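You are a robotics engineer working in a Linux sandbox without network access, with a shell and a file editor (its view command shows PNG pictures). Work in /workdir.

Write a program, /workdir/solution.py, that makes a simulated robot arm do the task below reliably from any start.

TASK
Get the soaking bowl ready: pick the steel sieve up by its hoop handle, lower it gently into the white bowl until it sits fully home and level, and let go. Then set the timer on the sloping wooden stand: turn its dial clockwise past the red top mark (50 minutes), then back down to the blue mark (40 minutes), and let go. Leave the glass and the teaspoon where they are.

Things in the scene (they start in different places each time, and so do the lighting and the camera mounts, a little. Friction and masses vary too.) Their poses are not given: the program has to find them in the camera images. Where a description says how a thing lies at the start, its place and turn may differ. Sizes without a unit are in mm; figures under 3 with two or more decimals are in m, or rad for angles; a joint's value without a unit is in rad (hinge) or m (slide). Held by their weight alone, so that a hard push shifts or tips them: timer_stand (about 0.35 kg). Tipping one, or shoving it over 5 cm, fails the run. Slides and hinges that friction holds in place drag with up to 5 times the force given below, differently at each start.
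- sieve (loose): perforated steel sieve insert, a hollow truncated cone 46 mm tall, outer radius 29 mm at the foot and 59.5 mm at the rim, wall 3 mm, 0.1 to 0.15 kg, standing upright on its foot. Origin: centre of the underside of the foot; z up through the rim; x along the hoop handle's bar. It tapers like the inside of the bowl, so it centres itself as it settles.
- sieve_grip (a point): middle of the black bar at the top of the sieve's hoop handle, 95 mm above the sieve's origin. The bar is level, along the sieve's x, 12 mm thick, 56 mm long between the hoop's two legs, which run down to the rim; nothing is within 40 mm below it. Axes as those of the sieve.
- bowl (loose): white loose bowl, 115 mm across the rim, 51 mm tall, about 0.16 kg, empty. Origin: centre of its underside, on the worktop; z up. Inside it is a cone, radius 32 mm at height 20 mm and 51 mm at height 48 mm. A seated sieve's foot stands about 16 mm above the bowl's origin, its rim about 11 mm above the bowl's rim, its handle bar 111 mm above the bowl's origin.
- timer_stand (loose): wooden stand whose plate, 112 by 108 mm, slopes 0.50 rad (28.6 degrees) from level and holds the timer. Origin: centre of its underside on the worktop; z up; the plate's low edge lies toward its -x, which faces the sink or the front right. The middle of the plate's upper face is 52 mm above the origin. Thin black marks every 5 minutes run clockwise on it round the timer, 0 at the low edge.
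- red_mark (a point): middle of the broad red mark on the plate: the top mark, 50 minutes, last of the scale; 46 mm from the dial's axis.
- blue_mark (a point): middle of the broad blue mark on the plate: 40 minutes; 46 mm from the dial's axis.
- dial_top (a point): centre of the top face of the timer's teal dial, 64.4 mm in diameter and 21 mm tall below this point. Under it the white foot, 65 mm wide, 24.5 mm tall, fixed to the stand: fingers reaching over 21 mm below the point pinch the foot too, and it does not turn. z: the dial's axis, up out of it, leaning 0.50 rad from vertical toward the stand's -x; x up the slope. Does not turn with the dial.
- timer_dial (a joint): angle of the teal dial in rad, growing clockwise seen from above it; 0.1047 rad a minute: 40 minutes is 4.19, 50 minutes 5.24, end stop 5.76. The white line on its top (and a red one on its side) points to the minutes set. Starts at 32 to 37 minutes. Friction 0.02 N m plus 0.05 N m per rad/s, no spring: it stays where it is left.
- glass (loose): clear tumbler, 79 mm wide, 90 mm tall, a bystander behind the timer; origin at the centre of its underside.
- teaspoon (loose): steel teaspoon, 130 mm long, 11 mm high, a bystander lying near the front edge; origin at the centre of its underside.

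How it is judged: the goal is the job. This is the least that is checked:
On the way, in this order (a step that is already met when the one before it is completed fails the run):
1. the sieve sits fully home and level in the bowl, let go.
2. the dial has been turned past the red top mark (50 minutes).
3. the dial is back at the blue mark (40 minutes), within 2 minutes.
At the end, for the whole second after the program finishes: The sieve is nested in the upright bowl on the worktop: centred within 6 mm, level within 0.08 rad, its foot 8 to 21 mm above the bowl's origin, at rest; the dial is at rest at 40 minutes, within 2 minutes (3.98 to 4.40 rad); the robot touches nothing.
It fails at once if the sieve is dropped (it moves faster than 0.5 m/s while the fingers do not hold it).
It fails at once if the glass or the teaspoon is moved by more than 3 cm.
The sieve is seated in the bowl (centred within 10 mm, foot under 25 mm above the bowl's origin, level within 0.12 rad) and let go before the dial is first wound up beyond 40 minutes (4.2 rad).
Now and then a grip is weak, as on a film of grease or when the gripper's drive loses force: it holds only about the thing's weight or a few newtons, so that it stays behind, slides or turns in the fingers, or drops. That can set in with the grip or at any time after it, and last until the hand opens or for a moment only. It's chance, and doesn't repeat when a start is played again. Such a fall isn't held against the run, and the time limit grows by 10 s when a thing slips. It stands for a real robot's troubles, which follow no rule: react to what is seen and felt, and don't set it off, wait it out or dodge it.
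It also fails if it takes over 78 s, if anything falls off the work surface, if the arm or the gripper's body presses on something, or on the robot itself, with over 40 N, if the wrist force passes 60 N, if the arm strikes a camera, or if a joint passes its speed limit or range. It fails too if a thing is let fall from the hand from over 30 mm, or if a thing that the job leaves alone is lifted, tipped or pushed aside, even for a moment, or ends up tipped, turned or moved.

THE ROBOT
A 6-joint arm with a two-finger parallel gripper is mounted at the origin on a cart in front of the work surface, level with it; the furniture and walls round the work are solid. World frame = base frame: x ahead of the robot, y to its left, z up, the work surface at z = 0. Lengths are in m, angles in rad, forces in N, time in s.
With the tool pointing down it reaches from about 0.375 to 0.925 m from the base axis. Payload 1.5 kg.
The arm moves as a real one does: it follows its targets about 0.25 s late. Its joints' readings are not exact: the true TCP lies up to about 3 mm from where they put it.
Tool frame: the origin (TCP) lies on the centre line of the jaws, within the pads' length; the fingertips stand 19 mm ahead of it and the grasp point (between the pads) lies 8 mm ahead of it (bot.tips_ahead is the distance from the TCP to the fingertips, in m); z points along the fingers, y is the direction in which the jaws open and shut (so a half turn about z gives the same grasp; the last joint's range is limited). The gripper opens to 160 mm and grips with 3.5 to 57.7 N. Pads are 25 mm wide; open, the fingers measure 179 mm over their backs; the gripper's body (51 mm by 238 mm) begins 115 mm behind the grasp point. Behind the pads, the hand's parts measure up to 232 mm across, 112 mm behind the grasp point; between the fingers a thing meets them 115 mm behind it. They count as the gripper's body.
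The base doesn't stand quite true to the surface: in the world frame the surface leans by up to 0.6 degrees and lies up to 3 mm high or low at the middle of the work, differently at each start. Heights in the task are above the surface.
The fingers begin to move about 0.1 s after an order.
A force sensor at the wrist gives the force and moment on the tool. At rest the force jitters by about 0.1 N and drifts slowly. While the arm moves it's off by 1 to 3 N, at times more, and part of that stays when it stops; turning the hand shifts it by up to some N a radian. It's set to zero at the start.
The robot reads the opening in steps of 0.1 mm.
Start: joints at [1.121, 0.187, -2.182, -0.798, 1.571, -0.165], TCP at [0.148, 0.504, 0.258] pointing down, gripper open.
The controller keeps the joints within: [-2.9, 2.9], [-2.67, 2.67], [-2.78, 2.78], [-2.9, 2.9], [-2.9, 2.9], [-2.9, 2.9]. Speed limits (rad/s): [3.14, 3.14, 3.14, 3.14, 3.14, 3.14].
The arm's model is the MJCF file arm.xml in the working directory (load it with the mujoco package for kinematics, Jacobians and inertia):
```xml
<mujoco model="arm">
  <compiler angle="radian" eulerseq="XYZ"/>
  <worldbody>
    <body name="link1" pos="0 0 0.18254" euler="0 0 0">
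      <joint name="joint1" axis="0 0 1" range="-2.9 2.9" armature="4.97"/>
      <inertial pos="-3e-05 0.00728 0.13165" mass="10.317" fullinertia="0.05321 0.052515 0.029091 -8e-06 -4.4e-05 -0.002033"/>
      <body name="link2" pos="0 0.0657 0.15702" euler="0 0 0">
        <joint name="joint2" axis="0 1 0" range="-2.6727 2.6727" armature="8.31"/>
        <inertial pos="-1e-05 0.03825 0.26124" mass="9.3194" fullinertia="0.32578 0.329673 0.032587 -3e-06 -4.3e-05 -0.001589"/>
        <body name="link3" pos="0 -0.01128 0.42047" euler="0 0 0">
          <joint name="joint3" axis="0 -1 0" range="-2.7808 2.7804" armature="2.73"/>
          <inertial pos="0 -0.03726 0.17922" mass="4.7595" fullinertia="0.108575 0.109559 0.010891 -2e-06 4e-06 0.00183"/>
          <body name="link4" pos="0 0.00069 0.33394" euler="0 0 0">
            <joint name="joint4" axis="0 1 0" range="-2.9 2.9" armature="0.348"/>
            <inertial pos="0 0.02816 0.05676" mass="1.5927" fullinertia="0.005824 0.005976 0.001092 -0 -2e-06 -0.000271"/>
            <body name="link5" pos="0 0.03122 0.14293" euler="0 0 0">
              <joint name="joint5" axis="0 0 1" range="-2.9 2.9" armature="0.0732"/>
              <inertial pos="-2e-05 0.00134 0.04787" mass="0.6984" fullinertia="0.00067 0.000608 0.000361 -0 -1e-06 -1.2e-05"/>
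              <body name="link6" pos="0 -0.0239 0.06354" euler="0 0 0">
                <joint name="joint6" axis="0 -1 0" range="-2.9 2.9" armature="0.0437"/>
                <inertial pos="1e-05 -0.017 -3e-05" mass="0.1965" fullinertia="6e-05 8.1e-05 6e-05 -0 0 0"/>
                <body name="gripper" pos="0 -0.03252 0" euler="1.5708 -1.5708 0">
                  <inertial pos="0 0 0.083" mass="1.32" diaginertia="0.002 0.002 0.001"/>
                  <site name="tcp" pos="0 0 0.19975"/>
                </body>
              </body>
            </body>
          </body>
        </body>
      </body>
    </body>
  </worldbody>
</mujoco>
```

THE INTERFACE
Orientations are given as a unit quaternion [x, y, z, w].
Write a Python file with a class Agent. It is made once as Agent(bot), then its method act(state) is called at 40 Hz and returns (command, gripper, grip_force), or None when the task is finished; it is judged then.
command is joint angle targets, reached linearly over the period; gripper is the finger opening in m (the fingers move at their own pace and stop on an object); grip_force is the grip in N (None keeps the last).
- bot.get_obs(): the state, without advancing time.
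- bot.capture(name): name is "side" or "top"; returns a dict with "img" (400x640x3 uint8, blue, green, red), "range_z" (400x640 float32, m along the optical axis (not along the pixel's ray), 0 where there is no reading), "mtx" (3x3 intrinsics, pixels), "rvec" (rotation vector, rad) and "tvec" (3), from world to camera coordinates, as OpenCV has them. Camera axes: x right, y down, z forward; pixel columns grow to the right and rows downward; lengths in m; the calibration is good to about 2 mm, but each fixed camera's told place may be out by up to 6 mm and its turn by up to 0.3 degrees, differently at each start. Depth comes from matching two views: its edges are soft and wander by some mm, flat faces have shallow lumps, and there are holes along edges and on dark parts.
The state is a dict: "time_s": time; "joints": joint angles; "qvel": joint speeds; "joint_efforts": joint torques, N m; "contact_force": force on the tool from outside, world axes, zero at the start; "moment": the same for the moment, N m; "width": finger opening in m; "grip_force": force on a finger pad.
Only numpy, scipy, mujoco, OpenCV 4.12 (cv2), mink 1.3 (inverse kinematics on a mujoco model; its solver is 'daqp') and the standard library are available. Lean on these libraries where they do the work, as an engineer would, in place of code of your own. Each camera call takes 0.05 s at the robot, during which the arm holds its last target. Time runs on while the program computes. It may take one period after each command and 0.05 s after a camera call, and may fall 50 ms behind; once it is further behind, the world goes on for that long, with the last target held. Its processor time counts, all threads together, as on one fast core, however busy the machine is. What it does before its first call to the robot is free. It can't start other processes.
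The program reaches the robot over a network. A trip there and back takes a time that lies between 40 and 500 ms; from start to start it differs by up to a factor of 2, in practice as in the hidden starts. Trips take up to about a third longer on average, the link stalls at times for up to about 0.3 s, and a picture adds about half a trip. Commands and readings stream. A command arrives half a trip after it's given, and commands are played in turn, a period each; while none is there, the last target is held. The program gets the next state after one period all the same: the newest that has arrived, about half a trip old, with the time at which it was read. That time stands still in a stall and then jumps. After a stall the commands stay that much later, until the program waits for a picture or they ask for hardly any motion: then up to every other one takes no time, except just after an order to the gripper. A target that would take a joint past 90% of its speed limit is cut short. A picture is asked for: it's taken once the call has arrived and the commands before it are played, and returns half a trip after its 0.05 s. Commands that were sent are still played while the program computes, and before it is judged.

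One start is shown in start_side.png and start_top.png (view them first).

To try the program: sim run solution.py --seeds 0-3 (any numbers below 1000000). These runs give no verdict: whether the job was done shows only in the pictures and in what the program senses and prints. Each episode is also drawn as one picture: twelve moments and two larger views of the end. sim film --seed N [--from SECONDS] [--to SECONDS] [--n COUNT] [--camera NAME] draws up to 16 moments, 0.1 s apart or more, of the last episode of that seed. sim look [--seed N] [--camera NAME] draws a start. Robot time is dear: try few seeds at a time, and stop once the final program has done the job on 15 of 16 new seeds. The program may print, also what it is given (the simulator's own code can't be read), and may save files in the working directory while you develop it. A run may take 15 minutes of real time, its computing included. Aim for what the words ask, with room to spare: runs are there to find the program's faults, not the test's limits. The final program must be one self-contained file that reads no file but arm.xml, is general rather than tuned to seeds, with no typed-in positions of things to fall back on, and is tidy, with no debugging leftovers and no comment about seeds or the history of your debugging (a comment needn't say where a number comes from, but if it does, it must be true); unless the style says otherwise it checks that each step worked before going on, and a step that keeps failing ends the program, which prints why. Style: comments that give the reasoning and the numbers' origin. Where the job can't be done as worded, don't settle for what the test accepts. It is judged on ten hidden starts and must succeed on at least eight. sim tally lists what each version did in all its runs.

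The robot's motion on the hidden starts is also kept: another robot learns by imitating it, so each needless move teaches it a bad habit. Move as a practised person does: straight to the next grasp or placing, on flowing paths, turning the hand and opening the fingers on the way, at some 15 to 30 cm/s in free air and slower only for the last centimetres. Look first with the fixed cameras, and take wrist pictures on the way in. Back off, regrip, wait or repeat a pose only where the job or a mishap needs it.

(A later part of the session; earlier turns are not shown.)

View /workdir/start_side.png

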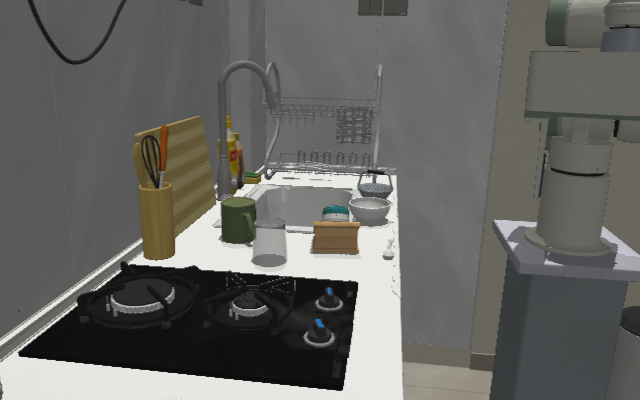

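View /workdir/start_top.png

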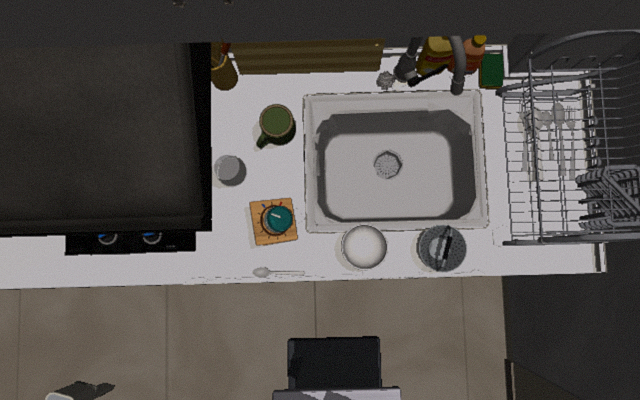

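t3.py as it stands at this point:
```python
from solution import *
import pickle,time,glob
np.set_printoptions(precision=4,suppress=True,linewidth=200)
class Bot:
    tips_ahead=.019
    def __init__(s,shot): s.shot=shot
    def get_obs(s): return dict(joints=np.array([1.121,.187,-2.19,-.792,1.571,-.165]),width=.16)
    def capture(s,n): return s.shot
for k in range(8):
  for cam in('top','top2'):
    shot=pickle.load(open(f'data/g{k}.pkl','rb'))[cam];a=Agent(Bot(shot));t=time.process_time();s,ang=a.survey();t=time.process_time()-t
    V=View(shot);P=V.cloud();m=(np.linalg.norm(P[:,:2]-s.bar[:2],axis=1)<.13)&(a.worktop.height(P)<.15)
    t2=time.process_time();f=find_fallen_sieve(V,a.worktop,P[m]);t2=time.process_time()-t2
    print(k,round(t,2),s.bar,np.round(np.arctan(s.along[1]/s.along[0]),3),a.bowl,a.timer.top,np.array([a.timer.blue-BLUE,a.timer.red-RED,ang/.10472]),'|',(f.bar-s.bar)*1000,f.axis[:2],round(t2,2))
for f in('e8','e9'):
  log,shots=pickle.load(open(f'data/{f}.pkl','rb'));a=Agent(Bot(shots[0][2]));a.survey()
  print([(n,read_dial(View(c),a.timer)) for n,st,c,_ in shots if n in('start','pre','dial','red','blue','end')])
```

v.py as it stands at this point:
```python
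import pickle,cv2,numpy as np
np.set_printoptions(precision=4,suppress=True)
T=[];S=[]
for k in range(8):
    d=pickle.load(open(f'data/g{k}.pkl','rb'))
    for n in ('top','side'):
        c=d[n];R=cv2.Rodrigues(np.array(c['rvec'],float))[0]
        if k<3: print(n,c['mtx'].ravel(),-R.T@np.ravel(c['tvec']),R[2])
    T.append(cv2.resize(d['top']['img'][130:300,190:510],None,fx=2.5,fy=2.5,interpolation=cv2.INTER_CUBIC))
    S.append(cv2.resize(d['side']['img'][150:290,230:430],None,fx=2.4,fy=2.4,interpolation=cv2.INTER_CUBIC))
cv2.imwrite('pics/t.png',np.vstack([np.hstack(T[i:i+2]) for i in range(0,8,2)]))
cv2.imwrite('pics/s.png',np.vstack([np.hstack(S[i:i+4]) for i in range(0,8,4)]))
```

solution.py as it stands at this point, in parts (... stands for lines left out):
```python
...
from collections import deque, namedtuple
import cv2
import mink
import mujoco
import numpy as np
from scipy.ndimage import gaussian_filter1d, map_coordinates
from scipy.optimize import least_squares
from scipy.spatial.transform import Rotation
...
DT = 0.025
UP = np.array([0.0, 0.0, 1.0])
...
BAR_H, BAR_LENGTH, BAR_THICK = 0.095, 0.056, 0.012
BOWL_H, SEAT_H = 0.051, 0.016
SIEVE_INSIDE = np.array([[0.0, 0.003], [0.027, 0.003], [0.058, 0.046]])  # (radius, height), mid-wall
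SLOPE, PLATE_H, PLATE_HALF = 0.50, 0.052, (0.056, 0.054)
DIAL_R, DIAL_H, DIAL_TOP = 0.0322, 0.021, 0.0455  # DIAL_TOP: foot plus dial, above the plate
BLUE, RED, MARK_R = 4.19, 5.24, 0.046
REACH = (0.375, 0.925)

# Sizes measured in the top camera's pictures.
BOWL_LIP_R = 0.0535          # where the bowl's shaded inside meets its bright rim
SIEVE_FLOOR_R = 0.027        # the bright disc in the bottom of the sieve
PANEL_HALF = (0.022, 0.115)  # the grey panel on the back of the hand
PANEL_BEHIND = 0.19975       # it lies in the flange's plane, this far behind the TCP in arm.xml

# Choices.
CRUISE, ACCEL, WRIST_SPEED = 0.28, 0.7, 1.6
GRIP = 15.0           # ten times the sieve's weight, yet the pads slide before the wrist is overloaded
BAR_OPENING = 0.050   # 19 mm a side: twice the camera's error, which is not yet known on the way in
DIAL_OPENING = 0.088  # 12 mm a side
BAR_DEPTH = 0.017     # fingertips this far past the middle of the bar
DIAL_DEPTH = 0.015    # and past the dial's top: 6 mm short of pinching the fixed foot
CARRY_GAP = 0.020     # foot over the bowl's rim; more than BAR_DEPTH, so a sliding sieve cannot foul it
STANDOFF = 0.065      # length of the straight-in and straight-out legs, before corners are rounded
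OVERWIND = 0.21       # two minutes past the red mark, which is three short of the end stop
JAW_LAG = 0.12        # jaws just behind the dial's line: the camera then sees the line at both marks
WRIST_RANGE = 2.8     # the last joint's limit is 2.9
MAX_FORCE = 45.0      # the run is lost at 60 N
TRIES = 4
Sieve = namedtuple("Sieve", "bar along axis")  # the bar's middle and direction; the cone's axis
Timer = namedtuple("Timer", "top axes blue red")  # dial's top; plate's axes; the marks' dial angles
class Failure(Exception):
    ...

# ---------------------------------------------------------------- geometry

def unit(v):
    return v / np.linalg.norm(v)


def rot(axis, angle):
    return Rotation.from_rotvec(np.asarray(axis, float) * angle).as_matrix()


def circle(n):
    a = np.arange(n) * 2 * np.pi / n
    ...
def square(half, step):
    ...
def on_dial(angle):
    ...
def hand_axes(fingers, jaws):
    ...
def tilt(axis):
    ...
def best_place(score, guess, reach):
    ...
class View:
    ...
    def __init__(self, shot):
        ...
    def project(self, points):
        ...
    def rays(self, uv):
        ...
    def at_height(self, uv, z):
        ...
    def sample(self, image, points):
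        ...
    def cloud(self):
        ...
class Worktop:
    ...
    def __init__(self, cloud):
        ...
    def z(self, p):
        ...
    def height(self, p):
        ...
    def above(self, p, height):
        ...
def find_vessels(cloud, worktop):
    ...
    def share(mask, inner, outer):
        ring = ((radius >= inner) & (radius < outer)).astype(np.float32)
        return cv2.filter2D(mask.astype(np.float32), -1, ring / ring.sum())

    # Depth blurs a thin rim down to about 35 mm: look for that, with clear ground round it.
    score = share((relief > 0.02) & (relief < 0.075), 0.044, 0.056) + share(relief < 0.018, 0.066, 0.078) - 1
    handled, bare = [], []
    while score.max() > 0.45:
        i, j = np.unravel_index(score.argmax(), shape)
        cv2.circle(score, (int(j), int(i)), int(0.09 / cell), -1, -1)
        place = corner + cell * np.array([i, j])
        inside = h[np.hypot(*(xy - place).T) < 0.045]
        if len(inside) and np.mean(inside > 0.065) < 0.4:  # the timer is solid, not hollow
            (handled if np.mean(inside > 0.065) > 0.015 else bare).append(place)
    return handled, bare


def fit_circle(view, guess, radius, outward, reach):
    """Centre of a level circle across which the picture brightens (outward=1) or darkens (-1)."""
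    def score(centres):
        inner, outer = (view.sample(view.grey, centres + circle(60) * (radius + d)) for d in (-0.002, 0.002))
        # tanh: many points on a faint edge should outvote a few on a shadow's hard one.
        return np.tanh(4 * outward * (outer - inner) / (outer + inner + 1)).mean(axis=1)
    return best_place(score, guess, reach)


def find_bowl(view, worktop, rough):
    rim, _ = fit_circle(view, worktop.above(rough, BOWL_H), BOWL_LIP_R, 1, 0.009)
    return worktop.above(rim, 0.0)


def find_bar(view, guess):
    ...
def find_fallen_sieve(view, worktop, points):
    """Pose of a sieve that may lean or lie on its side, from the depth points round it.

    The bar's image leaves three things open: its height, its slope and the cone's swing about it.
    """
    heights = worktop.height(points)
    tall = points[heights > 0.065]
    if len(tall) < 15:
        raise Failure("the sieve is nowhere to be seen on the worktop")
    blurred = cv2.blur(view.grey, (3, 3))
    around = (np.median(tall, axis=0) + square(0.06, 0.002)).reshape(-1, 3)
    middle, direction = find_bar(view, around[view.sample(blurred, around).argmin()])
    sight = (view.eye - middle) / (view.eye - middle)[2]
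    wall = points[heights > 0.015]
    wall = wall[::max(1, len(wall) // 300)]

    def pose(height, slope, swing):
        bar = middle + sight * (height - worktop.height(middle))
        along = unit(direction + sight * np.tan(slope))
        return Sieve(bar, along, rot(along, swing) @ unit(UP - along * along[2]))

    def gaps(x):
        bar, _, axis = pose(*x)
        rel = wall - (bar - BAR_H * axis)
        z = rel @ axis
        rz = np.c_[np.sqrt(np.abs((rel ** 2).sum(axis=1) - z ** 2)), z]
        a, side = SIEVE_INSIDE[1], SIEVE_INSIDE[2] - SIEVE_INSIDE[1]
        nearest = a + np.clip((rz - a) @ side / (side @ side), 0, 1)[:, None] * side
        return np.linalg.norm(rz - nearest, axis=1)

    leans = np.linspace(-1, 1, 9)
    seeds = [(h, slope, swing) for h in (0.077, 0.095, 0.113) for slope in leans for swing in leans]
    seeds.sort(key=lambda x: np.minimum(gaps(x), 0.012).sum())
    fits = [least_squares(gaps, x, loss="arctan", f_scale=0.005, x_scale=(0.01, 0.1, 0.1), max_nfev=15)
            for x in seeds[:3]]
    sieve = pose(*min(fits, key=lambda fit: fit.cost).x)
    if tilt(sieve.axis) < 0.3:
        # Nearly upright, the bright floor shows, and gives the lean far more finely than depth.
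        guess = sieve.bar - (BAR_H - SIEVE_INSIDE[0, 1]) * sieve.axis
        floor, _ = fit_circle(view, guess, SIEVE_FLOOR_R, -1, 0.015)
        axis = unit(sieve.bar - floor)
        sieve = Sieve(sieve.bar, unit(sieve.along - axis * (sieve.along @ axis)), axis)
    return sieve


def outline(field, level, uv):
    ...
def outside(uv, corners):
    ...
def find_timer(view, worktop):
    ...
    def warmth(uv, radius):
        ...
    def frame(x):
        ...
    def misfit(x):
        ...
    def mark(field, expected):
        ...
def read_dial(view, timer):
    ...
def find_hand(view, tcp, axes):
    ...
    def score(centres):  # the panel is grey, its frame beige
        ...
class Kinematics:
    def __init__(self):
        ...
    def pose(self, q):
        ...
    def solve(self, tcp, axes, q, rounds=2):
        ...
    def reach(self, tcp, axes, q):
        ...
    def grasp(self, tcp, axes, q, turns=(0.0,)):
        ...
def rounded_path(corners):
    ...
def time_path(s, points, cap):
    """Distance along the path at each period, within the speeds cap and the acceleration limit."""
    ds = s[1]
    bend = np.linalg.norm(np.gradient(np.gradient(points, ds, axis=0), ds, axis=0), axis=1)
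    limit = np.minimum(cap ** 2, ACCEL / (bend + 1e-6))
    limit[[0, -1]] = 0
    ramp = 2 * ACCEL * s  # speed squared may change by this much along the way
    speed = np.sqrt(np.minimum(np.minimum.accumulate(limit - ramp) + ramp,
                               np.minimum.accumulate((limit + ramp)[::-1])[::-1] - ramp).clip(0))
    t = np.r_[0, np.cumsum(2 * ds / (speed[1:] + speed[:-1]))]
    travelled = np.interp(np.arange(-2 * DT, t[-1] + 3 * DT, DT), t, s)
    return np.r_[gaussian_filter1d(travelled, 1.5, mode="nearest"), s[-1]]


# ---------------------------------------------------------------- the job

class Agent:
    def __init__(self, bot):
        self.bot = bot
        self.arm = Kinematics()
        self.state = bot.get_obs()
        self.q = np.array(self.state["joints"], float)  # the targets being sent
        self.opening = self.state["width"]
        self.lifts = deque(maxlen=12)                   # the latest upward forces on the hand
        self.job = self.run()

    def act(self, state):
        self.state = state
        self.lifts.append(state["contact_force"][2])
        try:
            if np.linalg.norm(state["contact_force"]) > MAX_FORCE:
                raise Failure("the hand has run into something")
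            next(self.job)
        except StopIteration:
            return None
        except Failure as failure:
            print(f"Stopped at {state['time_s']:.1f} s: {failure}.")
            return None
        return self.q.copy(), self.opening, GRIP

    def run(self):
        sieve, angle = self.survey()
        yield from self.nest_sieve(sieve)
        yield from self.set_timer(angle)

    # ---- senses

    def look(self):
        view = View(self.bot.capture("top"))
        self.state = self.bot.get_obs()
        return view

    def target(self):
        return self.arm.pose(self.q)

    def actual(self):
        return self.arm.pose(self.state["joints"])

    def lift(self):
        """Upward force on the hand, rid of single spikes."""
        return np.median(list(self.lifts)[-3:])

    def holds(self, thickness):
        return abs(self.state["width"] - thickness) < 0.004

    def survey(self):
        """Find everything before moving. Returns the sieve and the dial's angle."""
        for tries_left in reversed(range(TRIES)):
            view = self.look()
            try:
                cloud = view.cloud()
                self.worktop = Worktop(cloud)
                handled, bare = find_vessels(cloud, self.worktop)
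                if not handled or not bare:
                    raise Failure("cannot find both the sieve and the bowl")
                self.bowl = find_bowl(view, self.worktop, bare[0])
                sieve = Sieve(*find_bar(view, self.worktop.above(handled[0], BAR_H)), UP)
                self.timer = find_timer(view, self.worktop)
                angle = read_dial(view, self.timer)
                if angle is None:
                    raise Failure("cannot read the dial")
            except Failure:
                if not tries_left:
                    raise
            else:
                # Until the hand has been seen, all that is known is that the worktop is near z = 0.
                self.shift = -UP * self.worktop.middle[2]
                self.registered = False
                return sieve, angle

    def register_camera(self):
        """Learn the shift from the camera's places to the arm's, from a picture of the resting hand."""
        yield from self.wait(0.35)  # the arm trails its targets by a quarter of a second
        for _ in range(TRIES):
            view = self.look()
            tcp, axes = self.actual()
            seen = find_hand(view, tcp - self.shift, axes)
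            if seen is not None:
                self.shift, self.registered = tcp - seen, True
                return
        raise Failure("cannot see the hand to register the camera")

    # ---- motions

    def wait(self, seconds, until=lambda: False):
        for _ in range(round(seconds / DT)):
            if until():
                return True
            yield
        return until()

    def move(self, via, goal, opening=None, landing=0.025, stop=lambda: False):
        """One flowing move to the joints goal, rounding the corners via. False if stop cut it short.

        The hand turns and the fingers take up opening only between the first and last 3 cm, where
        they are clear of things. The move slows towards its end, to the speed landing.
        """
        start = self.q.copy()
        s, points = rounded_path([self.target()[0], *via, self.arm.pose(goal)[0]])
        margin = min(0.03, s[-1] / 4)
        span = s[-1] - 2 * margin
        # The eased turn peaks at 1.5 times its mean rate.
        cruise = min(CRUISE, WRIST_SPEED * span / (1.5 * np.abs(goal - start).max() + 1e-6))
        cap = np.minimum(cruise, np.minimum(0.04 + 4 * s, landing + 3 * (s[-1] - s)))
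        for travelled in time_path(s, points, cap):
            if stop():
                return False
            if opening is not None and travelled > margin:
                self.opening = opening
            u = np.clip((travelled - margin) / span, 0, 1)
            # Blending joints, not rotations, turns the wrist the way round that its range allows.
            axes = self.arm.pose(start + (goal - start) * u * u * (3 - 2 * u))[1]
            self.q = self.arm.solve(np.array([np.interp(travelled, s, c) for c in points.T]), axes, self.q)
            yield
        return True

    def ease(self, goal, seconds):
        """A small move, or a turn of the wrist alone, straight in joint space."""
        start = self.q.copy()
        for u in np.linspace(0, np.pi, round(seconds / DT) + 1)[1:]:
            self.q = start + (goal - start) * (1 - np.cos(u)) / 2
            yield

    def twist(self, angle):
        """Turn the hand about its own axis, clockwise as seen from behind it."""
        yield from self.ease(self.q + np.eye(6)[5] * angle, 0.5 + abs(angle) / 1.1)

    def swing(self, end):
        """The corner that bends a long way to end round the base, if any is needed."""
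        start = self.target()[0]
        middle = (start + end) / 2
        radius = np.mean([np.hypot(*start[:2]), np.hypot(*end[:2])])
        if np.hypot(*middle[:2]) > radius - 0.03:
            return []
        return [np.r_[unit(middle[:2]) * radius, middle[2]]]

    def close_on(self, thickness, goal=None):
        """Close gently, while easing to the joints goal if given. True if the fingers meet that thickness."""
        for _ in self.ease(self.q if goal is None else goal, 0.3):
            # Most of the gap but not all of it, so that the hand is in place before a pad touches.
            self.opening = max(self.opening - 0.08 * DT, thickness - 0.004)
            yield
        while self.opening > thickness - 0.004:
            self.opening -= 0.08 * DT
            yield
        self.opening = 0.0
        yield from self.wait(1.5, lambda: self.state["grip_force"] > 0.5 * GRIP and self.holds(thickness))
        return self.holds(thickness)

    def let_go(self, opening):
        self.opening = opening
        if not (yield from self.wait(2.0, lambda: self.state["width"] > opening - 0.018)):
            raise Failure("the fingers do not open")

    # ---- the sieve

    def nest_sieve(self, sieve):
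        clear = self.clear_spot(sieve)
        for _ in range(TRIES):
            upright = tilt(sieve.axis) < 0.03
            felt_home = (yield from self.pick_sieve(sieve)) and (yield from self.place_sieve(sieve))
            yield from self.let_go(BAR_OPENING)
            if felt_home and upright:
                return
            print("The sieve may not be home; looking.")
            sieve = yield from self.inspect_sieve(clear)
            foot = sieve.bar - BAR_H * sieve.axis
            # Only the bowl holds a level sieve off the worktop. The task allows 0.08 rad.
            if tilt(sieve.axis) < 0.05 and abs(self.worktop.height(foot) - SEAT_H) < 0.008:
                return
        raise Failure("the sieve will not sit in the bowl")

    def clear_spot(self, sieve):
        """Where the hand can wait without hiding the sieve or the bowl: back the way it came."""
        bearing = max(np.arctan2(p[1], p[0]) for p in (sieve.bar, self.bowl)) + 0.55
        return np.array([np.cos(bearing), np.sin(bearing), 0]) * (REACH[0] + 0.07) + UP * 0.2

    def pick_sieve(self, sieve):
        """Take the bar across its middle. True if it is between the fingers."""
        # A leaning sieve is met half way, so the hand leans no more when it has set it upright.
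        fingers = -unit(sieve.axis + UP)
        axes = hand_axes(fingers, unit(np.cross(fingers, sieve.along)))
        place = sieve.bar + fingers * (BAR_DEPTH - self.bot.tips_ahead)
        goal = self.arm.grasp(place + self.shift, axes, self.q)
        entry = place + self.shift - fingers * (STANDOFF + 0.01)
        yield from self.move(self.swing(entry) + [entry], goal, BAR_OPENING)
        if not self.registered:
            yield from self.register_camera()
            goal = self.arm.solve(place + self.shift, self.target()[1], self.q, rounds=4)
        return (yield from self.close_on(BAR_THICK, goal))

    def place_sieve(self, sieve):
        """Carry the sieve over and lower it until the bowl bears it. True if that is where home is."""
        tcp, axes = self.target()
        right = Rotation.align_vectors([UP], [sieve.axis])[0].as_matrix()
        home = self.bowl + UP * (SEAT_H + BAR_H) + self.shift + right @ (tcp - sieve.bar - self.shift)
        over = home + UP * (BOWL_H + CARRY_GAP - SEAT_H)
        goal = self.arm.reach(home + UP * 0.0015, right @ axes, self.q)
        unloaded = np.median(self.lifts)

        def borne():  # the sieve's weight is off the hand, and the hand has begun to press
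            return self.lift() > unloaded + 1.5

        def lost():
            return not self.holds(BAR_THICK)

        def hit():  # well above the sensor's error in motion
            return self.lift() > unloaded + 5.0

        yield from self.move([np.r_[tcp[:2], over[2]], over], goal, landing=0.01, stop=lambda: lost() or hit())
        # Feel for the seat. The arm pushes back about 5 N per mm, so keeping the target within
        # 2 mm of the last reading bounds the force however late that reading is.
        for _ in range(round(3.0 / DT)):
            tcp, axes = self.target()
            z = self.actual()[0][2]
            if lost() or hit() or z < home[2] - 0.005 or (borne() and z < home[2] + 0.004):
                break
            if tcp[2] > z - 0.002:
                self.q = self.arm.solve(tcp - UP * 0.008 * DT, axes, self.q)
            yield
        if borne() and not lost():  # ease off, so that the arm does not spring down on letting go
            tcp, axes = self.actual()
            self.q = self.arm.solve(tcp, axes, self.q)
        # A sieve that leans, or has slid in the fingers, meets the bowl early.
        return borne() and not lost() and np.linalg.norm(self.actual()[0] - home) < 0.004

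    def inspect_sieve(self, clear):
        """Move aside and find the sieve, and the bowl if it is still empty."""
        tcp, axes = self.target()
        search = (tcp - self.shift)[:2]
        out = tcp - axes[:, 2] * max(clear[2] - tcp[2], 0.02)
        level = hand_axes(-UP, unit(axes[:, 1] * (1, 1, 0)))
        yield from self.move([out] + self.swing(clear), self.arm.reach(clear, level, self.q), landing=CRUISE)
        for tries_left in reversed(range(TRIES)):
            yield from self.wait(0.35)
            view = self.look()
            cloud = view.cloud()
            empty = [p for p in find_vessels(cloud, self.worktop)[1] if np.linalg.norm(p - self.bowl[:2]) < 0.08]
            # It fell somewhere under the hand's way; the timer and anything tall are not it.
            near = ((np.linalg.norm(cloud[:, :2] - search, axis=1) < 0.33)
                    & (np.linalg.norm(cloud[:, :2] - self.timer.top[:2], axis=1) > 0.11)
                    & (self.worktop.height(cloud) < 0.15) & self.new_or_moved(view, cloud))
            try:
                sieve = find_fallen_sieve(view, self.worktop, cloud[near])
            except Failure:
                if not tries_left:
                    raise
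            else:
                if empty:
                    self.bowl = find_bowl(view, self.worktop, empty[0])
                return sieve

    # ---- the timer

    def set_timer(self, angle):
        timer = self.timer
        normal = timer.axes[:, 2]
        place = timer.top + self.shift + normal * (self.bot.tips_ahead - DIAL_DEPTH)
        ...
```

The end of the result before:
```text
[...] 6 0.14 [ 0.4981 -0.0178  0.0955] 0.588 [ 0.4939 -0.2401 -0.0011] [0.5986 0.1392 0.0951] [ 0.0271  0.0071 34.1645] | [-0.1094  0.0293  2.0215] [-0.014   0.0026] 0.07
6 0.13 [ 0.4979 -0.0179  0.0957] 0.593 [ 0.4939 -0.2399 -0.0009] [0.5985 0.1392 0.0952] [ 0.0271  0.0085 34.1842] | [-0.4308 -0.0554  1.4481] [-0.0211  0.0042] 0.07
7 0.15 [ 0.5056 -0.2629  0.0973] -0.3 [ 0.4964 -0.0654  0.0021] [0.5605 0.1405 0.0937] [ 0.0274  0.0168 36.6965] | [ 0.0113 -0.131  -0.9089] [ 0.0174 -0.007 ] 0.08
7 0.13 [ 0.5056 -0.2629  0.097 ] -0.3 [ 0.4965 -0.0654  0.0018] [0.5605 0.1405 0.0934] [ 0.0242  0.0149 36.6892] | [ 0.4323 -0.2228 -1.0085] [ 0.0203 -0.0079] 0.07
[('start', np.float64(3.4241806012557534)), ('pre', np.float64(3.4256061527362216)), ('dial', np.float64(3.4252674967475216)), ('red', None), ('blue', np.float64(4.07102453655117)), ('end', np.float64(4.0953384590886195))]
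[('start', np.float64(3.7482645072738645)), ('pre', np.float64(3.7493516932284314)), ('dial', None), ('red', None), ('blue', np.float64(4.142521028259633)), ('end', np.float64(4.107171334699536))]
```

```bash
cd /workdir; cat > t4.py <<'E'
exec(open('t3.py').read().split('for k in range(8)')[0])
T=[]
for k in range(8):
    shot=pickle.load(open(f'data/g{k}.pkl','rb'))['top'];a=Agent(Bot(shot));s,ang=a.survey();V=View(shot)
    g=s.bar-UP*.092
    print(k,[ (r,((o:=fit_circle(V,g,r,-1,.015))[0]-g)[:2].round(4).tolist(),round(float(o[1]),2)) for r in (.025,.027,.028,.029,.03,.031)])
    im=V.sample(V.grey,g+square(.07,.0004)).astype(np.uint8);cv2.circle(im,(175,175),67,255);T.append(im)
cv2.imwrite('pics/t.png',np.vstack([np.hstack(T[:4]),np.hstack(T[4:])]))
E
python t4.py
```

View /workdir/pics/t.png

```text
0 [(0.025, [0.0142, -0.0143], 0.22), (0.027, [-0.0011, 0.0008], 0.36), (0.028, [-0.0011, 0.0011], 0.37), (0.029, [-0.0007, 0.0007], 0.34), (0.03, [-0.0011, 0.0008], 0.26), (0.031, [-0.0079, 0.0007], 0.21)]
1 [(0.025, [-0.0026, 0.0064], 0.41), (0.027, [-0.0075, 0.0101], 0.32), (0.028, [0.0007, 0.0008], 0.34), (0.029, [0.0023, -0.0011], 0.35), (0.03, [0.0023, -0.0011], 0.35), (0.031, [0.0022, -0.0019], 0.31)]
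2 [(0.025, [0.0015, -0.0015], 0.31), (0.027, [-0.0015, -0.0011], 0.55), (0.028, [-0.0011, -0.0007], 0.56), (0.029, [-0.0015, -0.0011], 0.51), (0.03, [-0.0026, -0.0015], 0.4), (0.031, [-0.0034, -0.0004], 0.27)]
3 [(0.025, [-0.0022, 0.0049], 0.34), (0.027, [-0.0004, 0.0011], 0.55), (0.028, [-0.0019, 0.0011], 0.61), (0.029, [-0.0011, 0.0], 0.62), (0.03, [-0.0011, -0.0015], 0.64), (0.031, [-0.0011, -0.0011], 0.61)]
4 [(0.025, [0.0011, 0.0101], 0.38), (0.027, [-0.003, -0.0004], 0.36), (0.028, [-0.003, -0.0004], 0.44), (0.029, [-0.003, 0.0], 0.44), (0.03, [-0.0034, -0.0011], 0.4), (0.031, [-0.003, -0.0015], 0.32)]
5 [(0.025, [-0.0026, -0.0045], 0.31), (0.027, [-0.0008, 0.0019], 0.53), (0.028, [-0.0015, 0.0019], 0.59), (0.029, [-0.0015, 0.0015], 0.6), (0.03, [-0.0019, 0.0022], 0.47), (0.031, [0.0, 0.0041], 0.3)]
6 [(0.025, [0.0, -0.0015], 0.27), (0.027, [0.0011, -0.0004], 0.52), (0.028, [0.0015, -0.0], 0.53), (0.029, [0.003, 0.0004], 0.5), (0.03, [0.003, 0.0008], 0.42), (0.031, [0.003, 0.0045], 0.29)]
7 [(0.025, [0.0008, 0.0056], 0.4), (0.027, [-0.0019, 0.0004], 0.34), (0.028, [-0.0019, 0.0004], 0.37), (0.029, [-0.0015, -0.0004], 0.35), (0.03, [-0.0019, -0.0015], 0.32), (0.031, [-0.0026, -0.0026], 0.29)]
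```

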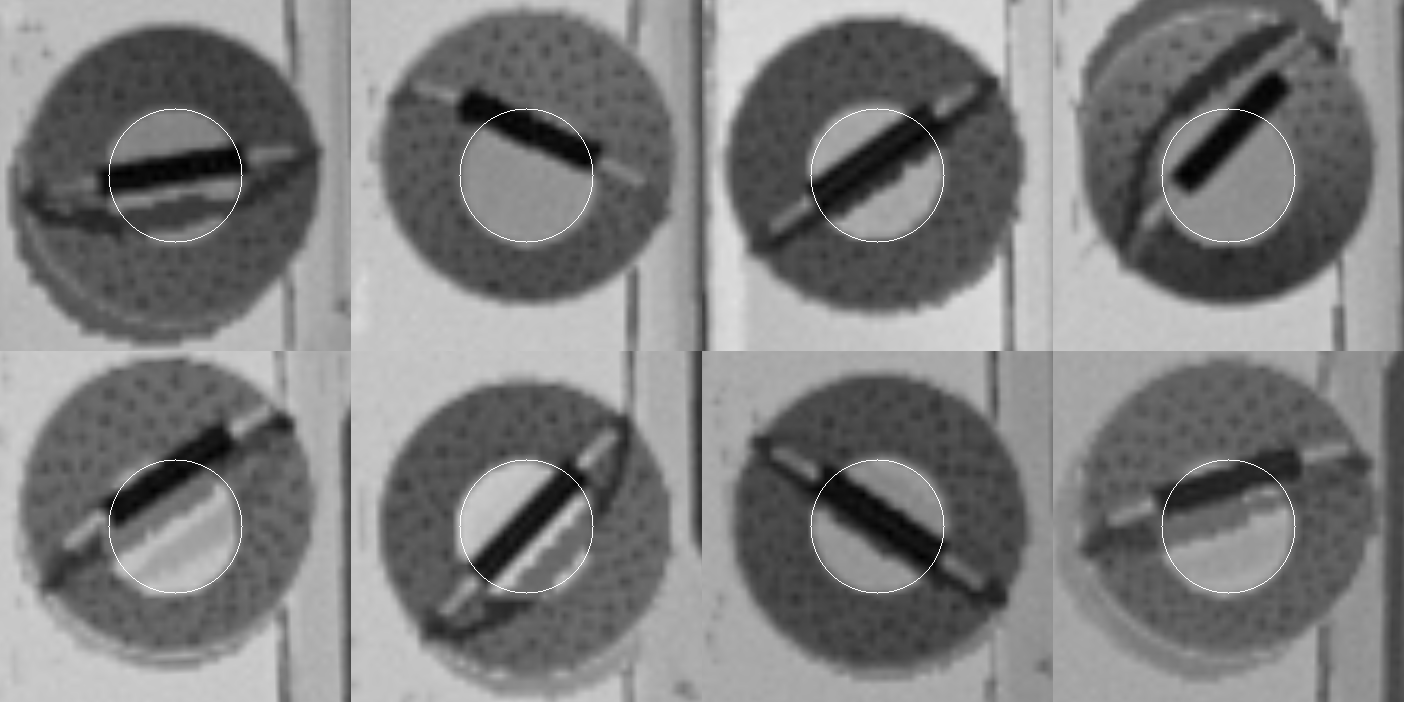

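```bash
cd /workdir; python - <<'E'
s=open('solution.py').read()
def rep(a,b):
    global s
    assert s.count(a)==1,a
    s=s.replace(a,b)
rep('SIEVE_FLOOR_R = 0.027        #','SIEVE_FLOOR_R = 0.0285       #')
rep('''def fit_circle(view, guess, radius, outward, reach):
    """Centre of a level circle across which the picture brightens (outward=1) or darkens (-1)."""
    def score(centres):
        inner, outer = (view.sample(view.grey, centres + circle(60) * (radius + d)) for d in (-0.002, 0.002))
        # tanh: many points on a faint edge should outvote a few on a shadow's hard one.
        return np.tanh(4 * outward * (outer - inner) / (outer + inner + 1)).mean(axis=1)
    return best_place(score, guess, reach)
''','''def fit_circle(view, image, guess, radius, reach):
    """Centre of a level circle across which image rises outwards. NaN pixels have no say."""
    def score(centres):
        inner, outer = (view.sample(image, centres + circle(60) * (radius + d)) for d in (-0.002, 0.002))
        # tanh: many points on a faint edge should outvote a few on a shadow's hard one.
        return np.nansum(np.tanh(4 * (outer - inner) / (np.abs(outer + inner) + 1)), axis=1)
    return best_place(score, guess, reach)[0]
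''')
rep("rim, _ = fit_circle(view, worktop.above(rough, BOWL_H), BOWL_LIP_R, 1, 0.009)","rim = fit_circle(view, view.grey, worktop.above(rough, BOWL_H), BOWL_LIP_R, 0.009)")
rep('''        floor, _ = fit_circle(view, guess, SIEVE_FLOOR_R, -1, 0.015)
        axis = unit(sieve.bar - floor)
''','''        ends = view.project(sieve.bar + np.outer([-0.05, 0.05], sieve.along)).round().astype(int)
        darkness = cv2.line(-view.grey, *ends.tolist(), np.nan, thickness=6)  # the hoop blanked out
        axis = unit(sieve.bar - fit_circle(view, darkness, guess, SIEVE_FLOOR_R, 0.015))
''')
rep('''    wall = points[heights > 0.015]
''','''    wall = points[(heights > 0.015) & (np.linalg.norm(points - middle, axis=1) < 0.13)]
''')
rep('''        clear = self.clear_spot(sieve)
''','''        way = np.array([sieve.bar, self.bowl])
''')
rep("self.inspect_sieve(clear)","self.inspect_sieve(way)")
a=s.index("    def clear_spot");b=s.index("    def pick_sieve");s=s[:a]+s[b:]
a=s.index("    def inspect_sieve");b=s.index("    # ---- the timer")
s=s[:a]+'''    def inspect_sieve(self, way):
        """Move aside, then find the sieve near its way from start to bowl, and the bowl if it is empty."""
        bearing = np.arctan2(way[:, 1], way[:, 0]).max() + 0.55  # far enough round to hide neither
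        aside = np.array([np.cos(bearing), np.sin(bearing), 0]) * (REACH[0] + 0.07) + UP * 0.2
        tcp, axes = self.target()
        out = [tcp - axes[:, 2] * (aside[2] - tcp[2])] if aside[2] - tcp[2] > 0.02 else []
        goal = self.arm.reach(aside, hand_axes(-UP, unit(axes[:, 1] * (1, 1, 0))), self.q)
        yield from self.move(out + self.swing(aside), goal, landing=CRUISE)
        for tries_left in reversed(range(TRIES)):
            yield from self.wait(0.35)
            view = self.look()
            cloud = view.cloud()
            empty = [p for p in find_vessels(cloud, self.worktop)[1] if np.linalg.norm(p - self.bowl[:2]) < 0.06]
            cloud = cloud[self.worktop.height(cloud) < 0.15]
            near = np.min([level_distance(cloud, p) for p in np.linspace(*way, 6)], axis=0) < 0.13
            near &= level_distance(cloud, self.timer.top) > 0.1
            if empty:
                self.bowl = find_bowl(view, self.worktop, empty[0])
                near &= level_distance(cloud, self.bowl) > 0.062
            try:
                return find_fallen_sieve(view, self.worktop, cloud[near])
            except Failure:
                if not tries_left:
                    raise

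'''+s[b:]
rep('''def rot(axis''','''def level_distance(points, place):
    return np.hypot(points[:, 0] - place[0], points[:, 1] - place[1])


def rot(axis''')
rep("inside = h[np.hypot(*(xy - place).T) < 0.045]","inside = h[level_distance(xy, place) < 0.045]")
open('solution.py','w').write(s)
E
OMP_NUM_THREADS=1 python t3.py | cut -d'|' -f2
cat > tail.py <<'E'

import pickle, time, os
_A=Agent
class Agent(_A):
    def __init__(s,bot):
        s.log=[];s.shots=[];s.ev=[]
        np.set_printoptions(precision=4,suppress=True,linewidth=200)
        super().__init__(bot)
    def look(s):
        c=s.bot.capture('top');s.state=s.bot.get_obs();s.shots.append((s.state,c));return View(c)
    def say(s,*a): print('%.2f'%s.state['time_s'],*a)
    def place_sieve(s,sv):
        s.say('picked; shift',s.shift*1000,'bar',sv.bar,'bowl',s.bowl,'w',s.state['width'],'q6 %.2f'%s.q[5])
        u=np.median(s.lifts)
        r=yield from super().place_sieve(sv)
        s.say('placed',r,'off',(s.actual()[0]-s.bowl-s.shift-UP*.113)*1000,'F %.1f'%(s.lift()-u));return r
    def inspect_sieve(s,w):
        r=yield from super().inspect_sieve(w);s.say('inspect',r,'tilt %.3f'%tilt(r.axis),'foot-bowl',(r.bar-BAR_H*r.axis-s.bowl)*1000);return r
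    def set_timer(s,a):
        global read_dial
        rd=read_dial
        def r2(v,t):
            x=rd(v,t);p,R=s.actual();h=find_hand(v,p-s.shift,R);s.say('dial',x and round(x,3),'q6 %.2f'%s.q[5],'handres',None if h is None else (p-s.shift-h)*1000);return x
        read_dial=r2;s.say('timer start %.3f'%a,'blue %.3f red %.3f'%(s.timer.blue,s.timer.red))
        yield from super().set_timer(a)
        read_dial=rd
    def run(s):
        yield from super().run()
        s.say('DONE')
        if AUDIT:
            b0=s.bowl.copy();p=s.target()[0]
            yield from s.move([p+UP*.05],s.arm.reach(np.array([.25,.4,.25]),hand_axes(-UP,np.array([0,1.,0])),s.q),landing=1)
            yield from s.wait(.4);v=s.look();P=v.cloud();t=find_timer(v,s.worktop)
            f=find_fallen_sieve(v,s.worktop,P[(level_distance(P,b0)<.1)&(s.worktop.height(P)<.15)])
            s.say('AUDIT tilt %.3f'%tilt(f.axis),'foot-bowl',(f.bar-BAR_H*f.axis-b0)*1000,'stand moved',(t.top-s.timer.top)*1000,'turn %.3f'%(t.axes[:,1]@s.timer.axes[:,0]),'dial %.3f'%read_dial(v,t))
    def act(s,st):
        r=super().act(st);s.log.append((st,s.q.copy(),s.opening))
        if r is None:
            n='r%d_%d'%(time.time()%1e5,os.getpid());print(n);pickle.dump((s.log,s.shots),open(f'/workdir/data/{n}.pkl','wb'))
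        return r
AUDIT=True
E
cat solution.py tail.py > dbg.py; sim run dbg.py --seeds 0-3
```

```text
 [-0.1775 -0.0745 -1.1527] [0.0039 0.0031] 0.09
 [ 0.3558 -0.1101 -1.5305] [ 0.0179 -0.0141] 0.08
 [-0.3059  0.0767  0.7245] [-0.0145 -0.0028] 0.08
 [-0.1256 -0.1421 -0.6843] [-0.011  -0.0005] 0.08
 [-0.2368 -0.2221 -0.2785] [0.0044 0.0189] 0.09
 [ 0.0226 -0.0415 -0.0952] [0.0123 0.0157] 0.09
 [ 0.0368 -0.0875 -0.2346] [ 0.0242 -0.0005] 0.09
 [0.0922 0.3131 2.5441] [0.0261 0.0001] 0.09
 [-0.0063  0.5856  2.1995] [0.0376 0.0014] 0.09
 [-0.0075  0.2098  0.535 ] [0.0382 0.0005] 0.08
 [-0.2772  0.275  -0.3577] [ 0.0132 -0.0201] 0.09
 [-0.084   0.1394 -0.2475] [ 0.0142 -0.0193] 0.09
 [-0.1094  0.0293  2.0215] [-0.014   0.0069] 0.07
 [-0.4308 -0.0554  1.4481] [-0.0211  0.0031] 0.08
 [ 0.0113 -0.131  -0.9089] [ 0.0098 -0.0026] 0.1
 [ 0.4323 -0.2228 -1.0085] [0.0159 0.0008] 0.1
[('start', np.float64(3.4241806012557534)), ('pre', np.float64(3.4256061527362216)), ('dial', np.float64(3.4252674967475216)), ('red', None), ('blue', np.float64(4.07102453655117)), ('end', np.float64(4.0953384590886195))]
[('start', np.float64(3.7482645072738645)), ('pre', np.float64(3.7493516932284314)), ('dial', None), ('red', None), ('blue', np.float64(4.142521028259633)), ('end', np.float64(4.107171334699536))]
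seed 0: ran (26.61 s, 0.33 s of it while the program computed)
  peaks (forces smoothed over 0.04 s; joint_speed as a share of its limit): {'wrist_N': 9.74, 'joint_speed': 0.45}
  printed:
    6.39 picked; shift [-2.6    -4.1    -6.9902] bar [ 0.5017 -0.2364  0.1019] bowl [ 0.5005 -0.0671  0.0077] w 0.011639 q6 -1.01
    10.02 placed True off [ 0.5337 -0.1753 -0.3325] F 2.2
    10.48 timer start 3.424 blue 4.225 red 5.247
    16.57 dial 5.443 q6 2.24 handres [ 0.4     1.5    -1.6561]
    20.38 dial 4.263 q6 0.96 handres [-0.4     1.1     1.7258]
    20.38 DONE
    25.10 AUDIT tilt 0.029 foot-bowl [ 2.3744 -0.9927 18.2788] stand moved [ 0.5039 -0.4905  0.0026] turn 0.010 dial 4.244
    r21340_1274
seed 1: ran (24.12 s, 0.17 s of it while the program computed)
  peaks (forces smoothed over 0.04 s; joint_speed as a share of its limit): {'wrist_N': 9.82, 'joint_speed': 0.41}
  printed:
    5.28 picked; shift [ 4.5    -8.3     2.1666] bar [ 0.4924 -0.0069  0.0918] bowl [ 0.4885 -0.2685 -0.0035] w 0.011639 q6 -0.04
    8.97 placed True off [ 0.1991 -0.6217  0.1748] F 2.0
    9.45 timer start 3.748 blue 4.213 red 5.246
    15.87 dial 5.444 q6 -0.17 handres [ 0.4     0.     -0.5248]
    19.53 dial 4.239 q6 -1.44 handres [ 0.    -0.4    1.944]
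    19.53 DONE
    22.64 AUDIT tilt 0.034 foot-bowl [-0.9586 -1.2379 15.3091] stand moved [-0.4004  1.7207  0.0022] turn -0.012 dial 4.250
    r21341_1275
seed 2: ran (25.96 s, 0.18 s of it while the program computed)
  peaks (forces smoothed over 0.04 s; joint_speed as a share of its limit): {'wrist_N': 10.35, 'joint_speed': 0.45}
  printed:
    6.31 picked; shift [-3.8    -3.8    -6.4695] bar [ 0.5015 -0.2508  0.0987] bowl [ 0.4958 -0.0643  0.0052] w 0.011526 q6 0.18
    10.17 placed True off [ 0.4927 -0.2086 -1.1834] F 1.6
    10.64 timer start 3.716 blue 4.222 red 5.267
    16.45 dial 5.471 q6 2.61 handres [ 0.7     0.8    -2.8871]
    20.27 dial 4.246 q6 1.31 handres [ 0.7    -0.     -1.9199]
    20.27 DONE
    24.48 AUDIT tilt 0.017 foot-bowl [-0.562  -0.8036 15.1735] stand moved [0.949  1.2744 0.0333] turn -0.008 dial 4.250
    r21354_1276
seed 3: ran (24.76 s, 0.27 s of it while the program computed)
  peaks (forces smoothed over 0.04 s; joint_speed as a share of its limit): {'wrist_N': 7.04, 'joint_speed': 0.46}
  printed:
    5.50 picked; shift [ 0.4     2.3    -6.4775] bar [ 0.4894 -0.0745  0.0973] bowl [ 0.4884 -0.2799  0.0028] w 0.011526 q6 0.27
    8.28 placed True off [ 0.4803 -0.4316  3.2   ] F 1.6
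    8.73 timer start 3.671 blue 4.215 red 5.253
    15.24 dial 5.439 q6 2.32 handres [ 0.4    -0.4     1.9709]
    18.82 dial 4.238 q6 1.04 handres [ 0.4    -0.7     0.2807]
    18.82 DONE
    23.22 AUDIT tilt 0.029 foot-bowl [-0.3663 -1.0882 15.3345] stand moved [ 0.2621 -0.1244 -0.001 ] turn -0.008 dial 4.246
    r21346_1278
seed 0 drawn, picture: /workdir/pics/film_14_0.png
seed 1 drawn, picture: /workdir/pics/film_14_1.png
seed 2 drawn, picture: /workdir/pics/film_14_2.png
seed 3 drawn, picture: /workdir/pics/film_14_3.png
4 run
```

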